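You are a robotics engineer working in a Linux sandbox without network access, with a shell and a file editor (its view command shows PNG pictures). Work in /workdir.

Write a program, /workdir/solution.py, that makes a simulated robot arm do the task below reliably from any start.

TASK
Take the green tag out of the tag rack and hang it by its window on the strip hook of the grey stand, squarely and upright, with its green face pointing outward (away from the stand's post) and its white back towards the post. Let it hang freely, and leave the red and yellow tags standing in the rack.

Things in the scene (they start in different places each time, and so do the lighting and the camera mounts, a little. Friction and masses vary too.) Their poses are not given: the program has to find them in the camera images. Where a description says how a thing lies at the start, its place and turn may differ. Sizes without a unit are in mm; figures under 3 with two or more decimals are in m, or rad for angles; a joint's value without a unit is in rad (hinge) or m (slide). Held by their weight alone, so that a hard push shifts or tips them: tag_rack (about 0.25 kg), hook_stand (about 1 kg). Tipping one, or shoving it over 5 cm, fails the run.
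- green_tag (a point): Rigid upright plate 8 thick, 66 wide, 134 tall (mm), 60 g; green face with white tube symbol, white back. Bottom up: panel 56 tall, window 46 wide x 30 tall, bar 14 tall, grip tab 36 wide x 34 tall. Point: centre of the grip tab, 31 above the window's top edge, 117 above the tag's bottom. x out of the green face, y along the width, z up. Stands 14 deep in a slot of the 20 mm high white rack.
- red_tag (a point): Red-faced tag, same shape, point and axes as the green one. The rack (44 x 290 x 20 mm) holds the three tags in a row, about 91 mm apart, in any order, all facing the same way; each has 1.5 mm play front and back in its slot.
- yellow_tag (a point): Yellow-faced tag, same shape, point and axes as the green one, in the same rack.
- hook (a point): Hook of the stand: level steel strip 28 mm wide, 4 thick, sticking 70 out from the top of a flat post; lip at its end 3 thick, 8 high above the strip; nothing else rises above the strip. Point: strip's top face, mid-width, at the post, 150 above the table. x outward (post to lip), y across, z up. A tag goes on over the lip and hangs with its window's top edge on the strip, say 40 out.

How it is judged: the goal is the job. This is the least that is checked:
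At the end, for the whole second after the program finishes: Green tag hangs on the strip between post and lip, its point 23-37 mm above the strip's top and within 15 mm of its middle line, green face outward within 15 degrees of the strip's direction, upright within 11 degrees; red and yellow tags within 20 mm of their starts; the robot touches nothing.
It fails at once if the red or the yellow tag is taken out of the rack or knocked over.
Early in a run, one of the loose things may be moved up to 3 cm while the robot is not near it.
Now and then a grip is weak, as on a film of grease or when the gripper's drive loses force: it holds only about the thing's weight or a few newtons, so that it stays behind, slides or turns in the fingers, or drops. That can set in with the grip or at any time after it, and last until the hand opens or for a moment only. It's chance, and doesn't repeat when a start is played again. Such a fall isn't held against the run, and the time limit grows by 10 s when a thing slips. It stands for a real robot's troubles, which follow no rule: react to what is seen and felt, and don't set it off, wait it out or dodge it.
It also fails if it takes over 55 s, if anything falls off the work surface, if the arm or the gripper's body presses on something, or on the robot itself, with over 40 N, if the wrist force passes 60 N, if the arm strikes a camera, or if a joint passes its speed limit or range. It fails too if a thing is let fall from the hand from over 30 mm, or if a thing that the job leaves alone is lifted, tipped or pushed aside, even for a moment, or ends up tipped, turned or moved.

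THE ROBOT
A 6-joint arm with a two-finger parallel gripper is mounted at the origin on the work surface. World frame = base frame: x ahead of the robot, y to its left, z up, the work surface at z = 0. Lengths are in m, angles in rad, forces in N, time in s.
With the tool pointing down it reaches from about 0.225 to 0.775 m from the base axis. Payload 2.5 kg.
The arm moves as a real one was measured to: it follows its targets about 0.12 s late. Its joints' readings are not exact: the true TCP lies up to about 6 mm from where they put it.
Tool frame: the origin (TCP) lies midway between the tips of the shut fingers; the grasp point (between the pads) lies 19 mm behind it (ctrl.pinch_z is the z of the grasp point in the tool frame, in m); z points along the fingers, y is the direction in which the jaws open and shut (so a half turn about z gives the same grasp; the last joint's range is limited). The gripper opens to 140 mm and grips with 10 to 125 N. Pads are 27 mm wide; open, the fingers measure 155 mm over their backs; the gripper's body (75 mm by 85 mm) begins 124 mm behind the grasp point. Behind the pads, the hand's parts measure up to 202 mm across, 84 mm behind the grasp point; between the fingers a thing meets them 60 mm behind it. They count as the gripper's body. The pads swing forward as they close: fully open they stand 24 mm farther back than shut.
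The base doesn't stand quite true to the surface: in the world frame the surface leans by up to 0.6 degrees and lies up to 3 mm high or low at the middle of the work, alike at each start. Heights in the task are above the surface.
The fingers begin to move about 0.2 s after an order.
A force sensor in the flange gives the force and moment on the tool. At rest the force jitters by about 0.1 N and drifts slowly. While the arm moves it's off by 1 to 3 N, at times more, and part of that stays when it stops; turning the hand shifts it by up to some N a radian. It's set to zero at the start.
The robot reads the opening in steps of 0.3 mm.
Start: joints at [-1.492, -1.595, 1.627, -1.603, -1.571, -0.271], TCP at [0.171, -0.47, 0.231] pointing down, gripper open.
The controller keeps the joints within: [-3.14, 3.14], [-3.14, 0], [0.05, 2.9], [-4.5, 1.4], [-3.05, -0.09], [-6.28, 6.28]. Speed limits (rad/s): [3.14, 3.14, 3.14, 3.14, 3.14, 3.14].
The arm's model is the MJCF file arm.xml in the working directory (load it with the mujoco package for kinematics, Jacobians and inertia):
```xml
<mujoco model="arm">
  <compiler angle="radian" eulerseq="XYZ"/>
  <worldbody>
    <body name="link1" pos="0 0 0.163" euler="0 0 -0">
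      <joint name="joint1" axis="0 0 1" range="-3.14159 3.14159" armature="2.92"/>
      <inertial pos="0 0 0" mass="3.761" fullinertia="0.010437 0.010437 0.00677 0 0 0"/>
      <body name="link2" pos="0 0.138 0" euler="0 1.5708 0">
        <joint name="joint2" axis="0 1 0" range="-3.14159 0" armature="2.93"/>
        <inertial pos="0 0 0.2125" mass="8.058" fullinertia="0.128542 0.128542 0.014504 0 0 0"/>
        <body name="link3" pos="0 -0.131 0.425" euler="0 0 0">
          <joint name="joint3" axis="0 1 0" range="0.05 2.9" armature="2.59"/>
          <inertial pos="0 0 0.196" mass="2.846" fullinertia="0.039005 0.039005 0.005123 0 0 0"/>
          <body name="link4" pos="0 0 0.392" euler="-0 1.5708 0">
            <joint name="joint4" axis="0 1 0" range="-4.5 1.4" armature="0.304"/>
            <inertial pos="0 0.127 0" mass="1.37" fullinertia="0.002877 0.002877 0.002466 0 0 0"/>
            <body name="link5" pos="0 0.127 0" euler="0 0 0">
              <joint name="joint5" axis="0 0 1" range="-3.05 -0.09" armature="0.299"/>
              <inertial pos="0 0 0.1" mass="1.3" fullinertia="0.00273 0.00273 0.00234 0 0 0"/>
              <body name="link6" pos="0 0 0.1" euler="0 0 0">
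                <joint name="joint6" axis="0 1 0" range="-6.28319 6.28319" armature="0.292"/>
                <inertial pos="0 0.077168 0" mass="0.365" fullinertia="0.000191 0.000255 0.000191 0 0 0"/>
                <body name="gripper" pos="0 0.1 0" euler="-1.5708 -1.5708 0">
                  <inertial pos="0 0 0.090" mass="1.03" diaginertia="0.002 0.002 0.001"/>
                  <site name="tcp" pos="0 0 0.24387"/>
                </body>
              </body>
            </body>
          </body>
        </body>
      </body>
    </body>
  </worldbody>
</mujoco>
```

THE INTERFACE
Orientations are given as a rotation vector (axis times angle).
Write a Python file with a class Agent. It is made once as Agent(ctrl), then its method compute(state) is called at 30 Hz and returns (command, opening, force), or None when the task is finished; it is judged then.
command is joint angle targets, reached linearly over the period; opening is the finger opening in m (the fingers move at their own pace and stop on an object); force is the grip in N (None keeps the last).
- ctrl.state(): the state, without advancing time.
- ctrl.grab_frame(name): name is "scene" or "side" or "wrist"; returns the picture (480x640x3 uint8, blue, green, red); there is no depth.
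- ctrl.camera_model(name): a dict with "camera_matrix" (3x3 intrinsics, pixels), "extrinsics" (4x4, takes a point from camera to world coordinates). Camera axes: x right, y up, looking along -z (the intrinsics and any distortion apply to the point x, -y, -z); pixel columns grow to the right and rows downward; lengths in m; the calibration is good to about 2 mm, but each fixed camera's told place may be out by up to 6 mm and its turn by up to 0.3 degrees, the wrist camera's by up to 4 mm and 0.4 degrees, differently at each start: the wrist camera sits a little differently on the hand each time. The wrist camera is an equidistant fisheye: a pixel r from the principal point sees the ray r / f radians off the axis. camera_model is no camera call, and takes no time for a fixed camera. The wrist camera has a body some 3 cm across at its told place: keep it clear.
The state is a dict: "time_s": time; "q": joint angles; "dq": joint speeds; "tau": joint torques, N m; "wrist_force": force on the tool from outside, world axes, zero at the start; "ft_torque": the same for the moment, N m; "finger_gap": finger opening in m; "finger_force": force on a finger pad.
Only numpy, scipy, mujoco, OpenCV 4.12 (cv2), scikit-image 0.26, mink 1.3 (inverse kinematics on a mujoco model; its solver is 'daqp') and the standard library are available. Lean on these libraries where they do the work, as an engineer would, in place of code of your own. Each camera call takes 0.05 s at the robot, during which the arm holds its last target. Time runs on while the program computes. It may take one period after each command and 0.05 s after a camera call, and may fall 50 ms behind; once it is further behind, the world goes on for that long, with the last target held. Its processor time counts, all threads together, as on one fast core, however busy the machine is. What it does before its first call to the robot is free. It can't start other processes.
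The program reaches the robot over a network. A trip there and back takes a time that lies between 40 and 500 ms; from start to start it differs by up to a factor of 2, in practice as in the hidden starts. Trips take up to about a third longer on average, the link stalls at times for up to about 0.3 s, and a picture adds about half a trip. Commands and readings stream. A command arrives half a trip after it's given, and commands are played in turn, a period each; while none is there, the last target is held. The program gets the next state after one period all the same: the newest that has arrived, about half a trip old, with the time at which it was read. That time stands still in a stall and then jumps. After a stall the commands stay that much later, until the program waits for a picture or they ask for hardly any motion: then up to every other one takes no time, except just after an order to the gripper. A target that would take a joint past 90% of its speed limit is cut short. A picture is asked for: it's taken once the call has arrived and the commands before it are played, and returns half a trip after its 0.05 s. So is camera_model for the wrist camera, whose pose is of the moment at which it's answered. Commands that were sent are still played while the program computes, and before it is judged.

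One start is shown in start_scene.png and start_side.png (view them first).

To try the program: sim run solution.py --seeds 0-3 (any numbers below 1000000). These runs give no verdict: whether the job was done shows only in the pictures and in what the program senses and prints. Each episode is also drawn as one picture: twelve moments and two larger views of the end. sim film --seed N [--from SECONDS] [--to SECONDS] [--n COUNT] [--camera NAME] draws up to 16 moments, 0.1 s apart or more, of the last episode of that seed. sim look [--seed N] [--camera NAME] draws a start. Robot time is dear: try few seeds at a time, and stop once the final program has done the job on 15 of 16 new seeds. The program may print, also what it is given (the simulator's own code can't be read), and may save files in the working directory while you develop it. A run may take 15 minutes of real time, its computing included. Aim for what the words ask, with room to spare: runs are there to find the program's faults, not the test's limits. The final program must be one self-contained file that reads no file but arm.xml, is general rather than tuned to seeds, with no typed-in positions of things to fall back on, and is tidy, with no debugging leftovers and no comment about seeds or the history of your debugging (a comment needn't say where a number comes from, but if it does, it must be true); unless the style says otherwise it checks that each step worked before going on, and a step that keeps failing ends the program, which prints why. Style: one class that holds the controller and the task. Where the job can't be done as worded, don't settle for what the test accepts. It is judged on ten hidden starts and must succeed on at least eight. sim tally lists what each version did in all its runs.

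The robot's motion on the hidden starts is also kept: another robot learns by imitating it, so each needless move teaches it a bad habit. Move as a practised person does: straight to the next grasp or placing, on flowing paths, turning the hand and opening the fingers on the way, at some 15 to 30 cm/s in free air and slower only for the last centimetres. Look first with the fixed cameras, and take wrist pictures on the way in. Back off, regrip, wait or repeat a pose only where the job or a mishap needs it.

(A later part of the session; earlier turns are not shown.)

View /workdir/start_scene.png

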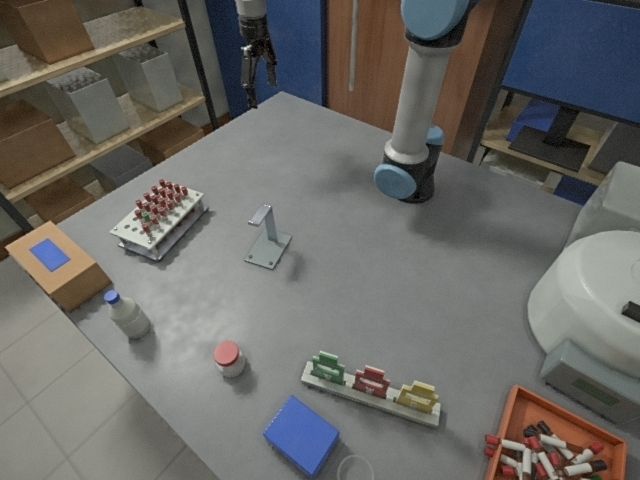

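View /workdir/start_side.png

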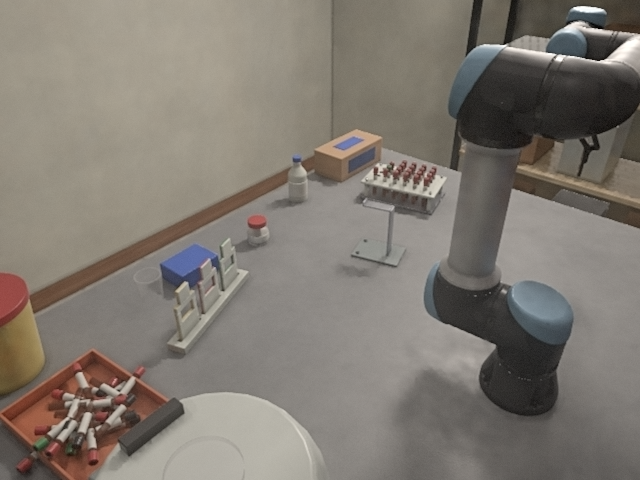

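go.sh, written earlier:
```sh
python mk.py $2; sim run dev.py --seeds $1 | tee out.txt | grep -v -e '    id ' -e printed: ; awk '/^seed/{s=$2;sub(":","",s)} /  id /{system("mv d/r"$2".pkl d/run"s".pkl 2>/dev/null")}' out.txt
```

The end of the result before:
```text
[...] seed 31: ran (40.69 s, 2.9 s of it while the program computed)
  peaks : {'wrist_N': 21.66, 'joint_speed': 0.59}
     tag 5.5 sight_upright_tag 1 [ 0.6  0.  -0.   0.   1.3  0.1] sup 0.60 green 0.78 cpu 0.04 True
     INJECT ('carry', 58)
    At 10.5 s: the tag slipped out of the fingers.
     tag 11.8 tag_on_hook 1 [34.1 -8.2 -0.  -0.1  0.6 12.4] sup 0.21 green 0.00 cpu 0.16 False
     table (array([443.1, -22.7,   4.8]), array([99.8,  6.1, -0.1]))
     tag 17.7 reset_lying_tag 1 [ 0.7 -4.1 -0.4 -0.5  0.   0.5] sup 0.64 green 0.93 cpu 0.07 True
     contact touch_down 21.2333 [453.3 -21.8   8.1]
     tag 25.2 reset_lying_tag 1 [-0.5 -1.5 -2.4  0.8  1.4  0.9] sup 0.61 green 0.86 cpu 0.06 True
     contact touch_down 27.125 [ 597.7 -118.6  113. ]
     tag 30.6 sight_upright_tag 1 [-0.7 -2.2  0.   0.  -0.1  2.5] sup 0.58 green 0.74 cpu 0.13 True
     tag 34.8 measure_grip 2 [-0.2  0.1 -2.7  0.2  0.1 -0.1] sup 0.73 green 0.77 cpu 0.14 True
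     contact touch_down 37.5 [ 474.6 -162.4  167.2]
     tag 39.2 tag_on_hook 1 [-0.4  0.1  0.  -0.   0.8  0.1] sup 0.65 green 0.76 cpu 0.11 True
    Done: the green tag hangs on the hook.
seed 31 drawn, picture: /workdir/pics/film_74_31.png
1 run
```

```bash
cd /workdir; sed -i "s/('thread',/('move_on_hook',/g" h_drop2.py; bash go.sh 28 h_drop2.py | grep -v -e calibrate | sed 's/(forces smoothed.*limit)//'; sed -n 1,440p solution.py
```

```bash
cd /workdir; sed -n 441,830p solution.py; wc -l solution.py; awk 'length>105' solution.py
```

```text
seed 28: ran (17.44 s, 1.22 s of it while the program computed)
  peaks : {'wrist_N': 52.1, 'joint_speed': 0.33}
     near rack [('wrist', [0.5, -8.7, 0.0, -0.4])] [0.75, 0.6, 0.69]
     tag 5.1 sight_upright_tag 1 [ 0.1  0.4 -0.   0.   1.   0.1] sup 0.71 green 0.77 cpu 0.04 True
     near stand [('scene', [-20.2, 11.3, 0.0, -0.2]), ('side', [-20.5, 10.6, 0.0, -0.4])] [0.72, 0.78, 0.73, 0.76, 0.72, 0.78]
     contact carry 7.425 [468.2 322.1 123.6]
    At 8.7 s: the grip went slack on lifting and was taken anew.
     near stand [('wrist', [1.9, -13.0, 0.0, -0.0])] [0.61, 0.47, 0.3]
     near stand [('side', [-1.9, 12.4, 0.0, 0.2])] [0.78, 0.78, 0.77]
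     tag 12.5 measure_grip 2 [ 0.1  0.7 -6.  -0.1  0.  -0. ] sup 0.75 green 0.86 cpu 0.11 True
     INJECT ('move_on_hook', 30)
     contact move_on_hook 14.2 [ 549.4 -178.9  187.3]
     near stand [('wrist', [0.4, 1.0, 0.0, -0.1])] [0.68, 0.4, 0.4]
     tag 15.9 tag_on_hook 1 [ 7.   0.1 -0.  -0.  -0.2 -0.2] sup 0.63 green 0.77 cpu 0.13 True
    Done: the green tag hangs on the hook.
seed 28 drawn, picture: /workdir/pics/film_75_28.png
1 run
"""Take the green tag out of its rack and hang it on the strip hook.

Things are modelled as sets of boxes and found by matching their edges in the
pictures: first in the fixed cameras, then closely in the wrist camera. Poses
are 4x4 matrices. The task is a generator that yields once per control period.
"""
import itertools
from types import SimpleNamespace

import cv2
import mink
import mujoco
import numpy as np
from numpy.linalg import inv, norm
from scipy.interpolate import BSpline
from scipy.spatial.transform import Rotation

cv2.setNumThreads(1)

# Boxes in mm (x0, x1, y0, y1, z0, z1) about the tag's point, the hook's point and,
# for the rack, the middle tag's point.
TAG_BOXES = np.array([(-4, 4, -33, 33, -117, -61), (-4, 4, -33, -23, -61, -31),
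                      (-4, 4, 23, 33, -61, -31), (-4, 4, -33, 33, -31, -17),
                      (-4, 4, -18, 18, -17, 17)])
STAND_BOXES = [(-40, 89, -44.5, 44.5, -150, -145), (-6, 0, -14, 14, -145, 0),
               (0, 72, -14, 14, -4, 0), (69, 72, -14, 14, 0, 8)]
RACK_BOX = (-22, 22, -145, 145, -123, -103)
THICKNESS, TAB_WIDTH, PANEL_WIDTH = 0.008, 0.036, 0.066
SLOTS = (-0.091, 0.0, 0.091)
HOOK_Z, RACKED_Z, STANDING_Z = 0.150, 0.123, 0.117  # heights of the points above the table
PAINTS = np.array([(0, .71, -.71), (-.41, -.41, .82), (-.81, .32, .49)])  # green, red, yellow
FIXED_CAMERAS = ("scene", "side")
LEAST_SUPPORT = {"scene": 0.55, "side": 0.55, "wrist": 0.43}  # share of edges that must be seen
WORK_AREA = ((0.15, -0.55), (0.80, 0.55))

# The tag's point in the hook's frame on its way on: height, places, distances from the post.
THREADING_Z = 0.047
FACING = (0.110, 0, THREADING_Z)
LINING_UP = (0.096, 0.088, 0.058)
BEHIND_LIP = 0.067
HANGING = (0.038, 0, 0.031)

PERIOD = 1 / 30
DOWN = (0, 0, -1)
HALF_TURN = np.diag([-1.0, -1, 1, 1])
FAST, SLOW, CREEP = 0.29, 0.06, 0.006  # m/s
ACCELERATION = 0.7
JOINT_SPEED = 2.0
TURN_LENGTH = 0.2  # a radian of turn takes as long as this much travel
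TAB_OPENING = 0.040
TAB_FORCE = 15  # light, so that the tag gives way in the fingers if it is pressed on the hook
FINGER_DEPTH = 0.015  # fingertips below the tag's point
CLEAR_Z = 0.20  # fingertips at this height pass over the tags and the stand
ATTEMPTS = 7

# Grips across the edges of a fallen tag: the hand's slant towards the tab end, and the
# place along the tag.
TAB_GRIPS = ((0.75, 0.003), (0.5, 0.006), (0.25, 0.012))
PANEL_GRIPS = ((0, -0.065), (-0.3, -0.095), (0.3, -0.035), (-0.6, -0.105))
EDGE_ROOM, EDGE_FORCE = 0.022, 60


def pose(position=(0, 0, 0), turn=(0, 0, 0)):
    """Pose, or stack of poses, from position and rotation vector."""
    position, turn = np.broadcast_arrays(position, turn)
    T = np.tile(np.eye(4), position.shape[:-1] + (1, 1))
    T[..., :3, 3] = position
    T[..., :3, :3] = Rotation.from_rotvec(np.array(turn, float)).as_matrix()
    return T


def apply(T, points):
    """Points moved by a pose, or by each of a stack of poses."""
    return np.asarray(points) @ np.swapaxes(T[..., :3, :3], -1, -2) + T[..., None, :3, 3]


def yaw_of(T):
    return np.arctan2(-T[0, 1], T[1, 1])


def levelled(T):
    return pose(T[:3, 3], (0, 0, yaw_of(T)))


def raised(T, height):
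    return pose((0, 0, height)) @ T


def span(limit, step):
    count = round(limit / step)
    return np.arange(-count, count + 1) * step


class Agent:
    def __init__(self, ctrl):
        self.ctrl = ctrl
        self.model = mujoco.MjModel.from_xml_path("arm.xml")
        self.arm = mink.Configuration(self.model)
        self.tcp_task = mink.FrameTask("tcp", "site", position_cost=1, orientation_cost=1)
        self.tag_shape = self.make_tag()
        self.stand_shape = self.make_shape(STAND_BOXES, 0.004)
        self.rack_shape = self.make_rack(SLOTS)
        # The tool in the tag's frame: pointing down, jaws across the tab's thickness.
        self.top_grip = pose((0, 0, -FINGER_DEPTH), np.pi * np.sqrt(0.5) * np.array([1, -1, 0]))
        self.state = self.q = self.coords = None
        self.opening, self.force = TAB_OPENING, TAB_FORCE
        self.wrist_matrix = self.hand_eye = None
        self.camera_shift = {name: np.zeros(3) for name in FIXED_CAMERAS}
        self.rack = self.slot = self.hook = self.tag = None
        self.grip = None  # the tool in the tag's frame while the tag is held
        self.steps = self.run()

    def compute(self, state):
        self.state = state
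        try:
            next(self.steps)
        except StopIteration:
            return None
        return self.q, self.opening, self.force

    # ------------------------------------------------------------------ the task

    def run(self):
        """A step that fails raises RuntimeError; the job is then taken up from where it stands."""
        self.q = np.array(self.state["q"])
        self.coords = self.to_coords(self.forward(self.q), 0.0)
        for _ in range(ATTEMPTS):
            try:
                if self.slot is None:
                    self.survey()
                elif self.tag is None:
                    yield from self.find_lost_tag()
                if not self.hangs_well():
                    yield from self.fetch_and_hang()
                print("Done: the green tag hangs on the hook.")
                return
            except RuntimeError as failure:
                print(f"At {self.state['time_s']:.1f} s: {failure}.")
        print(f"Giving up after {ATTEMPTS} attempts, for the reasons above.")

    def fetch_and_hang(self):
        if self.grip is None:
            for _ in range(2):
                if self.lies():
                    yield from self.reset_lying_tag()
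            if self.lies():
                raise RuntimeError("the tag couldn't be stood up")
            yield from self.pick()
        yield from self.carry()
        yield from self.thread()
        yield from self.let_go()

    def survey(self):
        """Find the stand, the rack and the green tag's slot with the fixed cameras."""
        self.calibrate_wrist()
        views = self.fixed_views()
        hooks = self.locate(views, self.stand_shape, HOOK_Z, WORK_AREA, span(np.pi, 0.14))
        racks = self.locate(views, self.rack_shape, RACKED_Z, WORK_AREA, span(np.pi / 2, 0.06))
        if not hooks or not racks:
            raise RuntimeError("the fixed cameras don't show both the stand and the rack")
        facing, slot = self.read_colours(racks)
        self.hook, self.rack = self.mean_pose(hooks), self.mean_pose(racks) @ facing
        self.align(hooks)
        self.slot = pose((0, slot, 0))
        self.tag = self.rack @ self.slot
        self.rack_shape = self.make_rack([y for y in SLOTS if y != slot])

    def pick(self):
        """Look at the upright tag from above, then grip its tab."""
        self.opening, self.force = TAB_OPENING, TAB_FORCE
        above = raised(levelled(self.tag) @ self.top_grip, 0.085)
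        via = pose((above[:3, 3] - self.coords[:3]) * -0.25) @ above
        via[2, 3] = max(via[2, 3], CLEAR_Z + 0.02)
        far = norm(above[:2, 3] - self.coords[:2]) > 0.1
        yield from self.move([via, above] if far else [above])
        self.sight_upright_tag((yield from self.wrist_view()))
        grasp = self.tag @ self.top_grip
        lead_in = grasp @ pose((0, 0, -0.06))
        if not (yield from self.move([lead_in, grasp @ pose((0, 0, -0.03)), grasp], 0.15,
                                     slow_end=0.02, push=(grasp[:3, 2], 6))):
            yield from self.move([lead_in])
            raise RuntimeError("the fingers met something on the way to the tab")
        self.opening = 0.0
        yield
        self.update_hook(self.fixed_views())  # the fingers close meanwhile
        yield from self.confirm_grip(self.top_grip, THICKNESS, TAB_OPENING)

    def confirm_grip(self, grip, thickness, reopening):
        """Wait for the fingers to bear firmly on something as thick as expected."""
        for _ in range(30):
            # The fingers give a little under load.
            if (abs(self.state["finger_gap"] + 6e-5 * self.force - thickness) < 0.0035
                    and self.state["finger_force"] > 0.5 * self.force):
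                self.grip = grip
                return
            if self.state["finger_gap"] < 0.002:
                break
            yield
        yield from self.open_fingers(reopening)
        yield from self.move([self.tool() @ pose((0, 0, -0.05))])
        raise RuntimeError("the fingers didn't close firmly on the tag")

    def carry(self):
        """Lift the tag out and bring it to the front of the hook."""
        start, goal = self.held_tag(), self.hook @ pose(FACING)
        if self.over_strip(start):
            return
        if norm((goal - start)[:3, 3]) < 0.05:
            yield from self.move([goal @ self.grip], SLOW)
            return

        def slack():
            barely_lifted = self.held_tag()[2, 3] < start[2, 3] + 0.012
            return barely_lifted and self.state["finger_force"] < 0.3 * self.force

        if not (yield from self.move(self.plan_carry(start, goal), slow_start=0.012, stop=slack)):
            yield from self.move([start @ self.grip], SLOW, push=(DOWN, 6))
            yield from self.open_fingers(0.026)
            self.opening = 0.0
            yield from self.confirm_grip(self.top_grip, THICKNESS, TAB_OPENING)
            raise RuntimeError("the grip went slack on lifting and was taken anew")

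    def plan_carry(self, start, goal):
        """The shortest route between two poses of the tag that clears the stand and the other tags."""
        load = apply(inv(self.grip), self.tag_shape.points[::12])
        routes = []
        for rise, ahead, aside in itertools.product((0.015, 0.06, 0.12), (0, 0.07, -0.07, 0.14),
                                                    (0.06, -0.06, 0.12, -0.12, 0)):
            top = raised(levelled(start), goal[2, 3] + rise - start[2, 3])
            swing = goal @ pose((0.01, aside, rise))
            tags = [start @ pose((0, 0, 0.015)), top, *([top @ pose((ahead, 0, 0))] * bool(ahead)),
                    swing, goal]
            length = norm(np.diff([T[:3, 3] for T in tags], axis=0), axis=1).sum()
            routes.append((length, [T @ self.grip for T in tags]))
        best = None
        for _, route in sorted(routes, key=lambda r: r[0]):
            spare = self.spare_room(self.from_coords(self.curve(route, 50)), load)
            if best is None or spare > best[0]:
                best = spare, route
            if spare > -0.001:
                break
        return best[1]

    def thread(self):
        """Measure hook and tag together, pass the window over the lip and set it down."""
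        view = yield from self.wrist_view()
        if not self.update_hook([view]):
            self.update_hook(self.fixed_views())
            raise RuntimeError("the wrist camera doesn't show the hook")
        self.measure_grip(view)
        outs = [self.held_out()] if self.over_strip(self.held_tag()) else LINING_UP
        way = [(out, 0, THREADING_Z) for out in (*outs, HANGING[0])] + [np.add(HANGING, (0, 0, 0.001))]
        if (yield from self.move_on_hook(way, push=(-self.hook[:3, 0] - self.hook[:3, 2], 3))):
            if (yield from self.touch_down(0.01)):
                return
        elif self.held_out() > HANGING[0] + 0.012:
            if self.held_out() > BEHIND_LIP:
                yield from self.move_on_hook([FACING])
            raise RuntimeError("the tag caught on the hook")
        # The strip wasn't felt where it was due, as happens with a weak grip: look instead.
        found = self.locate_near([(yield from self.wrist_view())], self.stand_shape, self.hook)
        if not found or norm((self.mean_pose(found) - self.hook)[:3, 3]) > 0.006:
            yield from self.move_on_hook([(HANGING[0], 0, THREADING_Z), (0.06, 0, THREADING_Z), FACING])
            raise RuntimeError("the hook isn't where the tag was threaded")

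    def move_on_hook(self, points, push=None):
        """Move the held tag slowly, square to the hook, by way of points in the hook's frame."""
        return (yield from self.move([self.hook @ pose(p) @ self.grip for p in points], SLOW, push=push))

    def let_go(self):
        """Open, draw the fingers off upward and see that the tag hangs."""
        yield from self.open_fingers(0.032)
        yield from self.move([raised(self.tool(), 0.065)], 0.2)
        self.tag = self.tag_on_hook((yield from self.wrist_view()))
        if not self.hangs_well():
            raise RuntimeError("the tag doesn't hang squarely on the hook")

    def held_tag(self):
        return self.tool() @ inv(self.grip)

    def held_out(self):
        """How far out from the post the held tag is."""
        return (inv(self.hook) @ self.held_tag())[0, 3]

    def over_strip(self, tag):
        x, y, z = (inv(self.hook) @ tag)[:3, 3]
        return 0 < x < 0.078 and abs(y) < 0.015 and z > 0.02

    def hangs_well(self):
        if self.tag is None or self.grip is not None:
            return False
        T = inv(self.hook) @ self.tag
        return (self.over_strip(self.tag) and T[0, 3] < BEHIND_LIP
                and T[0, 0] > np.cos(0.2) and T[2, 2] > np.cos(0.15))

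    # ------------------------------------------------------------------ after a drop

    def check_hold(self):
        """If the fingers have shut on nothing, the tag stayed behind or has to be sought."""
        if self.dropped():
            if norm(self.forward(self.state["q"])[:2, 3] - self.tag[:2, 3]) > 0.03:
                self.tag = None
            self.grip = None
            raise RuntimeError("the tag slipped out of the fingers")

    def dropped(self):
        return self.grip is not None and self.state["finger_gap"] < 0.003

    def lies(self):
        return self.tag[2, 2] < 0.9

    def find_lost_tag(self):
        """Rise for a view, then look on the hook, and on the table for a lying or standing tag."""
        self.opening = TAB_OPENING
        yield from self.move([raised(self.tool(), max(0.02, CLEAR_Z + 0.04 - self.coords[2]))])
        wrist = yield from self.wrist_view()
        self.tag = self.tag_on_hook(wrist)
        if self.tag is None:
            views = self.fixed_views()
            self.update_hook([wrist])
            for view in views:
                self.align(self.locate_near([view], self.stand_shape, self.hook))
            self.tag = self.tag_on_table(wrist, views)
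        if self.tag is None and norm((self.rack @ self.slot)[:2, 3] - self.coords[:2]) < 0.15:
            self.tag = self.rack @ self.slot  # the look from above will tell whether it is there
        if self.tag is None:
            inward = -0.1 * self.coords[:2] / norm(self.coords[:2])
            if norm(self.coords[:2]) > 0.45:
                yield from self.move([pose((*inward, 0)) @ self.tool()])
            raise RuntimeError("no camera shows the green tag")

    def reset_lying_tag(self):
        """Stand a lying tag up by its tab, hand aslant.

        If the tab can't be got at, take the tag by its panel and lay it down where it can.
        """
        views = self.fixed_views()
        grip, width, spot, height = self.plan_reset(views)
        opening = width + EDGE_ROOM
        self.opening, self.force = opening, EDGE_FORCE
        yield from self.move(self.low_approach(self.tag @ grip))
        sideways = (dict(x=span(0.012, 0.001), pitch=span(0.06, 0.02)) if width == THICKNESS
                    else dict(y=span(0.014, 0.002), roll=span(0.08, 0.04)))
        self.tag = self.track_tag([(yield from self.wrist_view())], self.tag,
                                  (.002, .004, .004, .04, .04, .04), pivot=-0.05,
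                                  z=span(0.012, 0.002), **sideways)
        if self.tag is None:
            raise RuntimeError("the lying tag isn't where it was seen")

        grasp = self.tag @ grip @ pose((0, 0, self.pad_setback(opening)))
        free = yield from self.move([raised(grasp, 0.04), raised(grasp, 0.006)], 0.15, slow_end=0.01,
                                    push=(DOWN, 5))
        if width != THICKNESS:
            # Feel for the surface, and leave room for the pads to swing forward as they close.
            if free:
                yield from self.touch_down(0.012, CREEP / 2)
            swing = self.pad_setback(opening) - self.pad_setback(width - 0.004)
            yield from self.move([raised(self.tool(), 0.001) @ pose((0, 0, -swing))])
        self.opening = 0.0
        yield from self.confirm_grip(inv(self.tag) @ self.tool(), width, opening)

        yield from self.move(self.hop(self.tool(), spot @ self.grip, height), 0.22, slow_start=0.01)
        if width == TAB_WIDTH:  # it stands only if set down plumb, so see how it hangs
            view = yield from self.wrist_view()
            held = self.track_tag([view], self.held_tag(), (.002, .002, .002, .02, .1, .02),
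                                  y=span(0.004, 0.002), z=span(0.006, 0.002), pitch=span(0.6, 0.02))
            if held is not None:
                self.grip = inv(held) @ view.tool
        if (yield from self.move([raised(spot @ self.grip, h) for h in (0.02, 0.006)], 0.1,
                                 push=(DOWN, 5))):
            yield from self.touch_down(0.016)
        self.tag = self.held_tag()
        yield from self.open_fingers(opening)
        yield from self.move([raised(self.tool(), 0.06)], 0.2)

    def plan_reset(self, views):
        """The freest grip on the lying tag, the width gripped, and where to put the tag."""
        if abs(self.tag[2, 1]) > 0.8:
            kinds = [(THICKNESS, [self.side_grip(slant) for slant, _ in TAB_GRIPS])]
        else:
            kinds = [(TAB_WIDTH, [self.edge_grip(*g) for g in TAB_GRIPS]),
                     (PANEL_WIDTH, [self.edge_grip(*g) for g in PANEL_GRIPS])]
        for width, grips in kinds:
            hand = self.make_shape(self.hand_boxes(width + EDGE_ROOM), 0.02).points
            options = []
            for rank, grip in enumerate(grips):
                route = [*self.low_approach(self.tag @ grip), self.tag @ grip]
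                room = self.clearance(self.from_coords(self.curve(route, 24)), hand).min()
                if room > 0.003 and self.reachable(route):
                    crowding = self.clutter(views, apply(route[-1], hand))
                    options.append((0.05 * rank + crowding - 20 * min(room, 0.015), grip))
            for _, grip in sorted(options, key=lambda o: o[0]):
                placing = self.plan_spot(views, grip, hand[::2], upright=width != PANEL_WIDTH)
                if placing:
                    return grip, width, *placing
        raise RuntimeError("the tag lies where the hand can't get at it")

    def edge_grip(self, slant, along):
        """The tool in the lying tag's frame, with the pads' lowest corner level with its underside."""
        up = np.sign(self.tag[2, 0])
        grip = np.eye(4)
        grip[:3, 0] = up * np.sin(slant), 0, -np.cos(slant)
        grip[:3, 2] = -up * np.cos(slant), 0, -np.sin(slant)
        grip[:3, 1] = np.cross(grip[:3, 2], grip[:3, 0])
        grip[:3, 3] = (-0.004 * up, 0, along) + 0.0135 * np.sign(slant) * grip[:3, 0]
        return grip

    def side_grip(self, slant):
        """The tool in the frame of a tag that rests on a side edge, jaws across the tab's thickness."""
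        return pose(turn=(np.sign(self.tag[2, 1]) * (slant - np.pi / 2), 0, 0)) @ self.top_grip

    @staticmethod
    def low_approach(grasp):
        look = raised(grasp, 0.04) @ pose((0, 0, -0.04))
        return [raised(look, CLEAR_Z + 0.04 - look[2, 3]), raised(look, 0.05), look]

    def plan_spot(self, views, grip, hand, upright):
        """A pose on bare table close by where the tag can be taken again, and how high to hop to it."""
        if upright:
            rest = pose((0, 0, STANDING_Z))
        else:
            rest = pose((0, 0, 0.004), (0, -np.sign(self.tag[2, 0]) * np.pi / 2, 0)) @ pose((0, 0, 0.05))
        load = np.vstack([hand, apply(inv(grip), self.tag_shape.points[::20])])
        patch = np.array(list(itertools.product(span(0.06, 0.01), span(0.06, 0.01), [0.01])))
        options = []
        for dx, dy in itertools.product(span(0.35, 0.05), repeat=2):
            place = pose((self.tag[0, 3] + dx, self.tag[1, 3] + dy, 0))
            if not 0.35 < norm(place[:2, 3]) < 0.7 or self.clearance(place[None], patch)[0] < 0.05:
                continue
            onward = norm((self.hook @ pose(FACING) - place)[:2, 3])
            cost = np.hypot(dx, dy) + 0.7 * onward + 3 * self.clutter(views, apply(place, patch))
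            for turn in span(np.pi, np.pi / 4)[1:]:
                spot = place @ pose(turn=(0, 0, yaw_of(self.tag) + turn)) @ rest
                options.append((cost + 0.05 * (abs(turn) + abs(yaw_of(inv(self.hook) @ spot))), spot))
        options.sort(key=lambda o: o[0])
        for height, (_, spot) in itertools.product((0.05, 0.19), options[:40]):
            route = self.hop(self.tag @ grip, spot @ grip, height)
            if not upright:
                route.append(spot @ self.edge_grip(*TAB_GRIPS[0]))
            tools = self.from_coords(self.curve(route, 20, self.tag @ grip))
```

```text
            if self.spare_room(tools, load) > -0.001 and self.reachable([self.tag @ grip, *route]):
                return spot, height
        return None

    @staticmethod
    def hop(start, end, height):
        """The way from a grasp on the table to just above another place on it."""
        top = max(start[2, 3], end[2, 3]) + height
        middle = pose((start - end)[:3, 3] * 0.1) @ end
        return [raised(start, 0.6 * height), raised(start, 1.1 * height),
                raised(middle, top - middle[2, 3]), raised(end, 0.03)]

    # ------------------------------------------------------------------ motion

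    def forward(self, q):
        self.arm.update(np.asarray(q))
        return self.arm.get_transform_frame_to_world("tcp", "site").as_matrix()

    def inverse(self, T, q, rounds=2):
        self.arm.update(q)
        self.tcp_task.set_target(mink.SE3.from_matrix(T))
        for _ in range(rounds):
            step = mink.solve_ik(self.arm, [self.tcp_task], 1.0, "daqp", damping=1e-4)
            self.arm.integrate_inplace(step, 1.0)
        return self.arm.q

    def tool(self):
        """The tool pose last commanded."""
        return self.from_coords(self.coords)

    def to_coords(self, T, near_yaw):
        """Tool pose as position, tilt from straight down, and a yaw that never winds the wrist up."""
        tilt = Rotation.align_vectors(T[:3, 2], DOWN)[0].as_rotvec()
        yaw = yaw_of(pose(turn=-tilt) @ T @ inv(self.top_grip))
        nearest = np.unwrap([near_yaw, yaw])[1]
        return np.array([*T[:3, 3], *tilt[:2], nearest if abs(nearest) < 3.7 else yaw])

    def from_coords(self, c):
        T = pose(c[..., :3], c[..., 3:] * (1, 1, 0)) @ pose(turn=c[..., 3:] * (0, 0, 1))
        T[..., :3, :3] = T[..., :3, :3] @ self.top_grip[:3, :3]
        return T

    def curve(self, route, count, start=None):
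        """Samples of the smooth curve that rounds the route's corners, by default from here."""
        corners = [self.coords if start is None else self.to_coords(start, self.coords[5])]
        for T in route:
            corners.append(self.to_coords(T, corners[-1][5]))
        degree = min(2, len(route))
        knots = np.pad(np.linspace(0, 1, len(corners) - degree + 1), degree, "edge")
        return BSpline(knots, corners, degree)(np.linspace(0, 1, count))

    def timed(self, path, speed, slow_start, slow_end):
        """The path resampled once a period, within the limits on speed and acceleration."""
        steps = np.diff(path, axis=0) * np.repeat([1, TURN_LENGTH], 3)
        ds = norm(steps, axis=1) + 1e-9
        s = np.append(0, np.cumsum(ds))
        bend = norm(np.diff(steps / ds[:, None], axis=0), axis=1) / ds[1:]
        limit = np.pad(np.minimum(speed, np.sqrt(ACCELERATION / (bend + 1e-9))), 1)
        careful = (s < slow_start) | (s > s[-1] - slow_end)
        limit[careful] = np.minimum(limit[careful], SLOW)
        v = np.sqrt((limit ** 2 + 2 * ACCELERATION * abs(s - s[:, None])).min(axis=1))
        t = np.append(0, np.cumsum(2 * ds / (v[1:] + v[:-1])))
        progress = np.interp(np.arange(-3, t[-1] / PERIOD + 5) * PERIOD, t, s)
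        progress = np.convolve(progress, np.array([1, 2, 3, 2, 1]) / 9, "valid")
        return np.column_stack([np.interp(progress, s, column) for column in path.T])

    def move(self, route, speed=FAST, slow_start=0.0, slow_end=0.0, push=None, stop=None):
        """Follow a route; whether its end was reached.

        It is cut short by a contact, given push = (direction, force), or once stop() is true.
        """
        path = self.timed(self.curve(route, 300), speed, slow_start, slow_end)
        forces = [self.state["wrist_force"]] * 3
        for i, coords in enumerate(path):
            if self.dropped() or (stop and stop()):
                for index in i - 1 + np.cumsum(np.linspace(0.9, 0.1, 9)):
                    braking = [np.interp(index, range(len(path)), column) for column in path.T]
                    yield from self.command(np.array(braking))
                self.check_hold()
                return False
            forces.append(self.state["wrist_force"])
            if push:
                change = np.median(forces[-25:-2], axis=0) - forces[-2:]
                if (change @ push[0]).min() > push[1]:
                    touched = self.forward(self.state["q"])
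                    yield from self.command(self.to_coords(touched, self.coords[5]))
                    return False
            yield from self.command(coords)
        return True

    def command(self, coords):
        """Step to a pose close by: in one period, or in more if a joint would go too fast."""
        self.coords = coords
        goal = self.inverse(self.tool(), self.q)
        periods = int(abs(goal - self.q).max() / (JOINT_SPEED * PERIOD)) + 1
        for q in np.linspace(self.q, goal, periods + 1)[1:]:
            self.q = q
            yield

    def touch_down(self, depth, speed=CREEP):
        """Creep down by at most depth; whether something was felt."""
        return not (yield from self.move([raised(self.tool(), -depth)], speed, push=(DOWN, 2)))

    def open_fingers(self, opening):
        self.opening, self.grip = opening, None
        for _ in range(60):
            yield
            if self.state["finger_gap"] > opening - 0.012:
                return
        raise RuntimeError("the fingers don't open")

    def reachable(self, route):
        """Whether the arm can follow the route, away from its limits and its own base."""
        q = self.q
        for T in self.from_coords(self.curve(route, 25)):
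            q = self.inverse(T, q, rounds=4)
            wrist = apply(T, [(0, 0, -0.34)])[0]
            if (abs(self.forward(q) - T).max() > 0.002 or q[2] < 0.35 or not -2.75 < q[4] < -0.4
                    or norm(wrist[:2]) < 0.26):
                return False
        return True

    def clearance(self, frames, points):
        """For each frame, the least distance from its points to post, hook, rack and other tags."""
        least = []
        for shape, T in ((self.make_solid(STAND_BOXES[1:]), self.hook), (self.rack_shape, self.rack)):
            p = apply(inv(T) @ frames, points)[:, :, None]
            least.append(norm(p - np.clip(p, shape.low, shape.high), axis=-1).min(axis=(1, 2)))
        return np.minimum(*least)

    def spare_room(self, tools, load):
        """The least clearance along a path beyond a margin that grows to 25 mm on leaving its start."""
        margin = np.minimum(0.5 * norm(tools[:, :2, 3] - tools[0, :2, 3], axis=1), 0.025)
        return (self.clearance(tools, load) - margin).min()

    # ------------------------------------------------------------------ shapes

    @staticmethod
    def make_solid(boxes):
        bounds = np.reshape(boxes, (-1, 3, 2)) / 1000
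        return SimpleNamespace(bounds=bounds, low=bounds[..., 0], high=bounds[..., 1])

    def make_shape(self, boxes, step):
        """A solid with points along its edges, their directions and their outward sides."""
        shape, rows = self.make_solid(boxes), []
        for box, axis in itertools.product(shape.bounds, range(3)):
            across = [(axis + 1) % 3, (axis + 2) % 3]
            count = max(1, round(np.ptp(box[axis]) / step))
            around = np.zeros((4, 3))
            around[:, across] = list(itertools.product((-1, 1), repeat=2))
            for corner in itertools.product(*box[across]):
                p = np.zeros((count, 3))
                p[:, across] = corner
                p[:, axis] = np.interp(np.arange(count) + 0.5, (0, count), box[axis])
                probes = (p[:, None] + 1e-4 * around)[:, :, None]
                solid = ((probes > shape.low) & (probes < shape.high)).all(-1).any(-1)
                # A true edge has material in one or three of the quadrants round it.
                rows += [(point, np.eye(3)[axis], -(filled @ around))
                         for point, filled in zip(p, solid) if filled.sum() % 2]
        shape.points, shape.directions, shape.outward = np.swapaxes(rows, 0, 1)
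        return shape

    def make_rack(self, slots):
        tags = [TAG_BOXES + np.array([0, 0, 1, 1, 0, 0]) * 1000 * y for y in slots]
        return self.make_shape(np.vstack([RACK_BOX, *tags]), 0.008)

    def make_tag(self):
        """The tag, with the seam between its green and white halves and samples of its skin."""
        tag = self.make_shape(TAG_BOXES, 0.003)
        outline = tag.points[:, 0] > 0.0039
        seam, side = tag.points[outline] * (0, 1, 1), tag.outward[outline] * (0, 1, 1)
        tag.points = np.vstack([tag.points, seam])
        tag.directions = np.vstack([tag.directions, tag.directions[outline]])
        tag.outward = np.vstack([tag.outward, 0 * side])
        face = (seam - 0.0015 * side + (0.004, 0, 0))[::3]
        skin = np.vstack([seam + (0.002, 0, 0), face])
        areas = np.vstack([12 * side, np.tile((100, 0, 0), (len(face), 1))])  # normals times mm^2
        tag.skin, tag.areas = (np.vstack([a, a * (-1, 1, 1)]) for a in (skin, areas))
        return tag

    @staticmethod
    def pad_setback(gap):
        """How far the pads stand behind the TCP, swinging on links of 0.1 m."""
        return 0.1 * (np.sqrt(1 - 0.05 ** 2) - np.sqrt(1 - (gap / 0.2 - 0.05) ** 2))

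    def hand_boxes(self, gap):
        """The two pads, then rough boxes round the linkage, body, wrist and camera."""
        y, z = 500 * gap, -1000 * self.pad_setback(gap)
        boxes = []
        for x, y0, y1, z0, z1 in ((13.5, y, y + 7.5, z - 65, z), (14, y + 7, y + 22, z - 75, z - 45),
                                  (19, y / 2 + 5, y + 40, z - 100, z - 70), (19, 5, y / 2 + 65, -150, z - 95)):
            boxes += [(-x, x, y0, y1, z0, z1), (-x, x, -y1, -y0, z0, z1)]
        return boxes + [(-38, 38, -43, 43, -244, -143), (-60, 60, -60, 60, -400, -290),
                        (60, 98, 0, 36, -245, -230)]

    # ------------------------------------------------------------------ cameras

    def grab(self, name):
        """A picture with its camera's pose, and the known things that may block its view."""
        image = self.ctrl.grab_frame(name)
        self.state = self.ctrl.state()
        tool = self.forward(self.state["q"])
        if name == "wrist":
            matrix, T = self.wrist_matrix, tool @ self.hand_eye
        else:
            model = self.ctrl.camera_model(name)
            matrix, T = model["camera_matrix"], pose(self.camera_shift[name]) @ model["extrinsics"]
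        log = cv2.LUT(image, np.log(np.arange(20, 276, dtype=np.float32)))
        sparse = log[::8, ::8].reshape(-1, 3)
        cast = np.median(sparse - sparse.mean(axis=1, keepdims=True), axis=0)
        hand = self.make_solid(self.hand_boxes(max(self.state["finger_gap"], 0.01)))
        return SimpleNamespace(name=name, log=log - cast, matrix=matrix, T=T, tool=tool, hand=hand)

    def fixed_views(self):
        return [self.grab(name) for name in FIXED_CAMERAS]

    def wrist_view(self):
        for _ in range(3):  # the arm trails its targets
            yield
        view = self.grab("wrist")
        self.check_hold()
        return view

    def calibrate_wrist(self):
        """Correct the wrist camera's told mounting by where it sees the fingertips."""
        model = self.ctrl.camera_model("wrist")
        self.wrist_matrix = model["camera_matrix"]
        self.hand_eye = inv(self.forward(self.state["q"])) @ model["extrinsics"]
        view = self.grab("wrist")
        pads = self.make_shape(self.hand_boxes(self.state["finger_gap"])[:2], 0.002)
        tips = pads.points[:, 2] > pads.high[0, 2] - 0.03
        pads.points, pads.directions = pads.points[tips], pads.directions[tips]
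        seen, support = self.fit([view], pads, view.tool, (.003, .003, .002, 0, 0, .005),
                                 reaches=(8, 6, 5, 4, 3, 2, 1.5, 1))
        if support > 0.4:
            self.hand_eye = inv(seen) @ view.T

    @staticmethod
    def project(view, points):
        c = (points - view.T[:3, 3]) @ (view.T[:3, :3] * (1, -1, -1))
        if view.name == "wrist":
            radius = np.sqrt(c[..., 0] ** 2 + c[..., 1] ** 2) + 1e-9
            scale = np.arctan2(radius, c[..., 2]) / radius
        else:
            scale = 1 / c[..., 2]
        return c[..., :2] * (scale * view.matrix[0, 0])[..., None] + view.matrix[:2, 2]

    @staticmethod
    def sample(image, pixels):
        return cv2.remap(image, pixels.astype(np.float32), None, cv2.INTER_LINEAR,
                         borderMode=cv2.BORDER_REPLICATE)

    def visible(self, view, points, *solids):
        """Which points are in the picture and hidden by neither the hand nor a (shape, pose)."""
        pixels = self.project(view, points)
        seen = ((pixels > 3) & (pixels < (636, 476))).all(axis=1)
        for shape, T in ((view.hand, view.tool), *solids):
            p = apply(inv(T), points)
            ray = (inv(T) @ view.T)[:3, 3] - p + 1e-12
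            a, b = (shape.low[:, None] + 5e-5 - p) / ray, (shape.high[:, None] - 5e-5 - p) / ray
            enters, leaves = np.minimum(a, b).max(axis=-1), np.maximum(a, b).min(axis=-1)
            seen &= (enters.clip(0, 1) >= leaves.clip(0, 1)).all(axis=0)
        return seen

    def blockers(self, shape):
        """The other things, as (shape, pose), that may hide part of this one."""
        if shape is self.tag_shape:
            return [(self.stand_shape, self.hook), (self.rack_shape, self.rack)]
        return [] if self.grip is None else [(self.tag_shape, self.held_tag())]

    # ------------------------------------------------------------------ finding things

    def locate(self, views, shape, height, area, yaws, cell=0.004):
        """Find an upright thing: (view, pose) for each view that shows it clearly."""
        best, found = 0.0, []
        for T in self.candidates(views, shape, pose((0, 0, height)), area, yaws, cell):
            fits = [(v, *self.fit([v], shape, T, (.01, .01, 0, 0, 0, .1))) for v in views]
            total = sum(support for _, _, support in fits)
            if total > best:
                best = total
                found = [(v, T) for v, T, support in fits if support > LEAST_SUPPORT[v.name]]
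        return found

    def locate_near(self, views, shape, T):
        """Find a thing again that may be a few centimetres from where it was seen."""
        area = T[:2, 3] - 0.06, T[:2, 3] + 0.06
        return self.locate(views, shape, T[2, 3], area, yaw_of(T) + span(0.28, 0.035), 0.003)

    @staticmethod
    def mean_pose(found):
        """Near and steep views count for more."""
        rays = np.array([(view.T - T)[:3, 3] for view, T in found])
        weights = (rays[:, 2] / norm(rays, axis=1) ** 2) ** 2
        return levelled(np.average([T for _, T in found], axis=0, weights=weights))

    def update_hook(self, views):
        found = self.locate_near(views, self.stand_shape, self.hook)
        if found:
            self.hook = self.mean_pose(found)
        return bool(found)

    def update_rack(self, view):
        """Seen from above, the rack's edges give its line, and the green paint its place along it."""
        found = self.locate_near([view], self.rack_shape, self.rack)
        if found:
            line = self.mean_pose(found)
            self.rack = line @ pose((0, (inv(line) @ self.rack)[1, 3], 0))
        guess = self.rack @ self.slot
        poses = self.poses_about(guess, -0.11, y=span(0.05, 0.002), pitch=span(0.22, 0.015))
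        green = self.rate_tag(view, guess, poses)[1]
        if green.max() > 0.3:
            self.rack = self.rack @ pose((0, (inv(guess) @ poses[green.argmax()])[1, 3], 0))

    def read_colours(self, racks):
        """Which way the tags face (no turn or a half turn) and which slot holds the green one."""
        painted = self.tag_shape.skin[:, 0] > 0
        skin, areas = self.tag_shape.skin[painted], self.tag_shape.areas[painted]
        options = []
        for facing in (np.eye(4), HALF_TURN):
            match = np.zeros((3, 3))
            for (view, rack), (k, y) in itertools.product(racks, enumerate(SLOTS)):
                T = rack @ facing @ pose((0, y, 0))
                points = apply(T, skin)
                weight = (areas @ (inv(T) @ view.T)[:3, 3]).clip(0)
                weight *= self.visible(view, points, (self.rack_shape, rack))
                colour = self.sample(view.log, self.project(view, points)[None])[0]
                colour -= colour.mean(axis=1, keepdims=True)
                match[k] += PAINTS @ (weight @ colour) / (weight.sum() + 1e-9)
            options += [(match[order, range(3)].sum(), facing, SLOTS[order[0]])
                        for order in itertools.permutations(range(3))]
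        return max(options, key=lambda o: o[0])[1:]

    def sight_upright_tag(self, view):
        """Measure the tag from above: in its slot, where it may lean, or standing free."""
        if norm((inv(self.rack @ self.slot) @ self.tag)[:3, 3]) < 0.03:
            self.update_rack(view)
            tag = self.track_tag([view], self.rack @ self.slot, (.001, .002, 0, 0, .01, .01),
                                 pivot=-0.11, x=span(0.002, 0.002), y=span(0.008, 0.002),
                                 pitch=span(0.22, 0.01))
        else:
            tag = self.track_tag([view], self.tag, (.002, .002, 0, 0, .01, .03),
                                 x=span(0.02, 0.001), y=span(0.015, 0.003), yaw=span(0.12, 0.04))
        self.tag = tag
        if tag is None:
            raise RuntimeError("the wrist camera doesn't show the green tag where it should stand")
        if tag[2, 2] > np.cos(0.05):
            self.tag = levelled(tag)

    def measure_grip(self, wrist):
        """See how the tag sits in the fingers, where it may have slid or turned.

        The wrist camera sees it edge on, so the fixed camera that faces it best helps out.
        """
        expected = wrist.tool @ inv(self.grip)

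        def slant(name):
            eye = (inv(expected) @ self.ctrl.camera_model(name)["extrinsics"])[:3, 3]
            return -abs(eye[0]) / norm(eye)

        for name in sorted(FIXED_CAMERAS, key=slant):
            view = self.grab(name)
            self.check_hold()
            if self.align(self.locate_near([view], self.stand_shape, self.hook)):
                held = self.track_tag([wrist, view], expected, (.001, .002, .002, .02, .005, .005),
                                      y=span(0.006, 0.003), z=span(0.018, 0.003) - 0.012,
                                      roll=span(0.48, 0.04))
                if held is not None:
                    self.grip = inv(held) @ wrist.tool
                    return
        raise RuntimeError("the cameras don't show how the tag sits in the fingers")

    def align(self, found):
        """Shift fixed cameras so that their sightings of the stand lie where it is held to be."""
        for view, hook in found:
            shift = (self.hook - hook)[:3, 3]
            self.camera_shift[view.name] += shift
            view.T = pose(shift) @ view.T
        return bool(found)

    def tag_on_hook(self, view):
        return self.track_tag([view], self.hook @ pose(HANGING), (.002, .002, .001, .01, .05, .05),
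                              x=span(0.036, 0.001), y=span(0.008, 0.004), yaw=span(0.3, 0.075))

    def tag_on_table(self, wrist, fixed):
        """The tag near the hand: in its slot, standing, flat or on a side edge, or else propped up."""
        area = self.coords[:2] - 0.3, self.coords[:2] + 0.3
        pitched = [pose((0, 0, STANDING_Z * np.cos(a) + THICKNESS / 2 * np.sin(a)), (0, a, 0))
                   for a in np.radians([0, 90, 75, 55])]
        on_side = pose((0, 0, PANEL_WIDTH / 2), (np.pi / 2, 0, 0))
        guesses, sightings = [self.rack @ self.slot], []
1004 solution.py
                                  (19, y / 2 + 5, y + 40, z - 100, z - 70), (19, 5, y / 2 + 65, -150, z - 95)):
                cos, sin = (cv2.resize(m, None, fx=.5, fy=.5, interpolation=cv2.INTER_AREA) for m in maps)
                pixels, normals, size = self.edge_normals(view, points, shape.directions[mask] @ axes[:, 0])
        """How surely a fit is the green tag; zero if it isn't. From behind, it shows hardly any green."""
```

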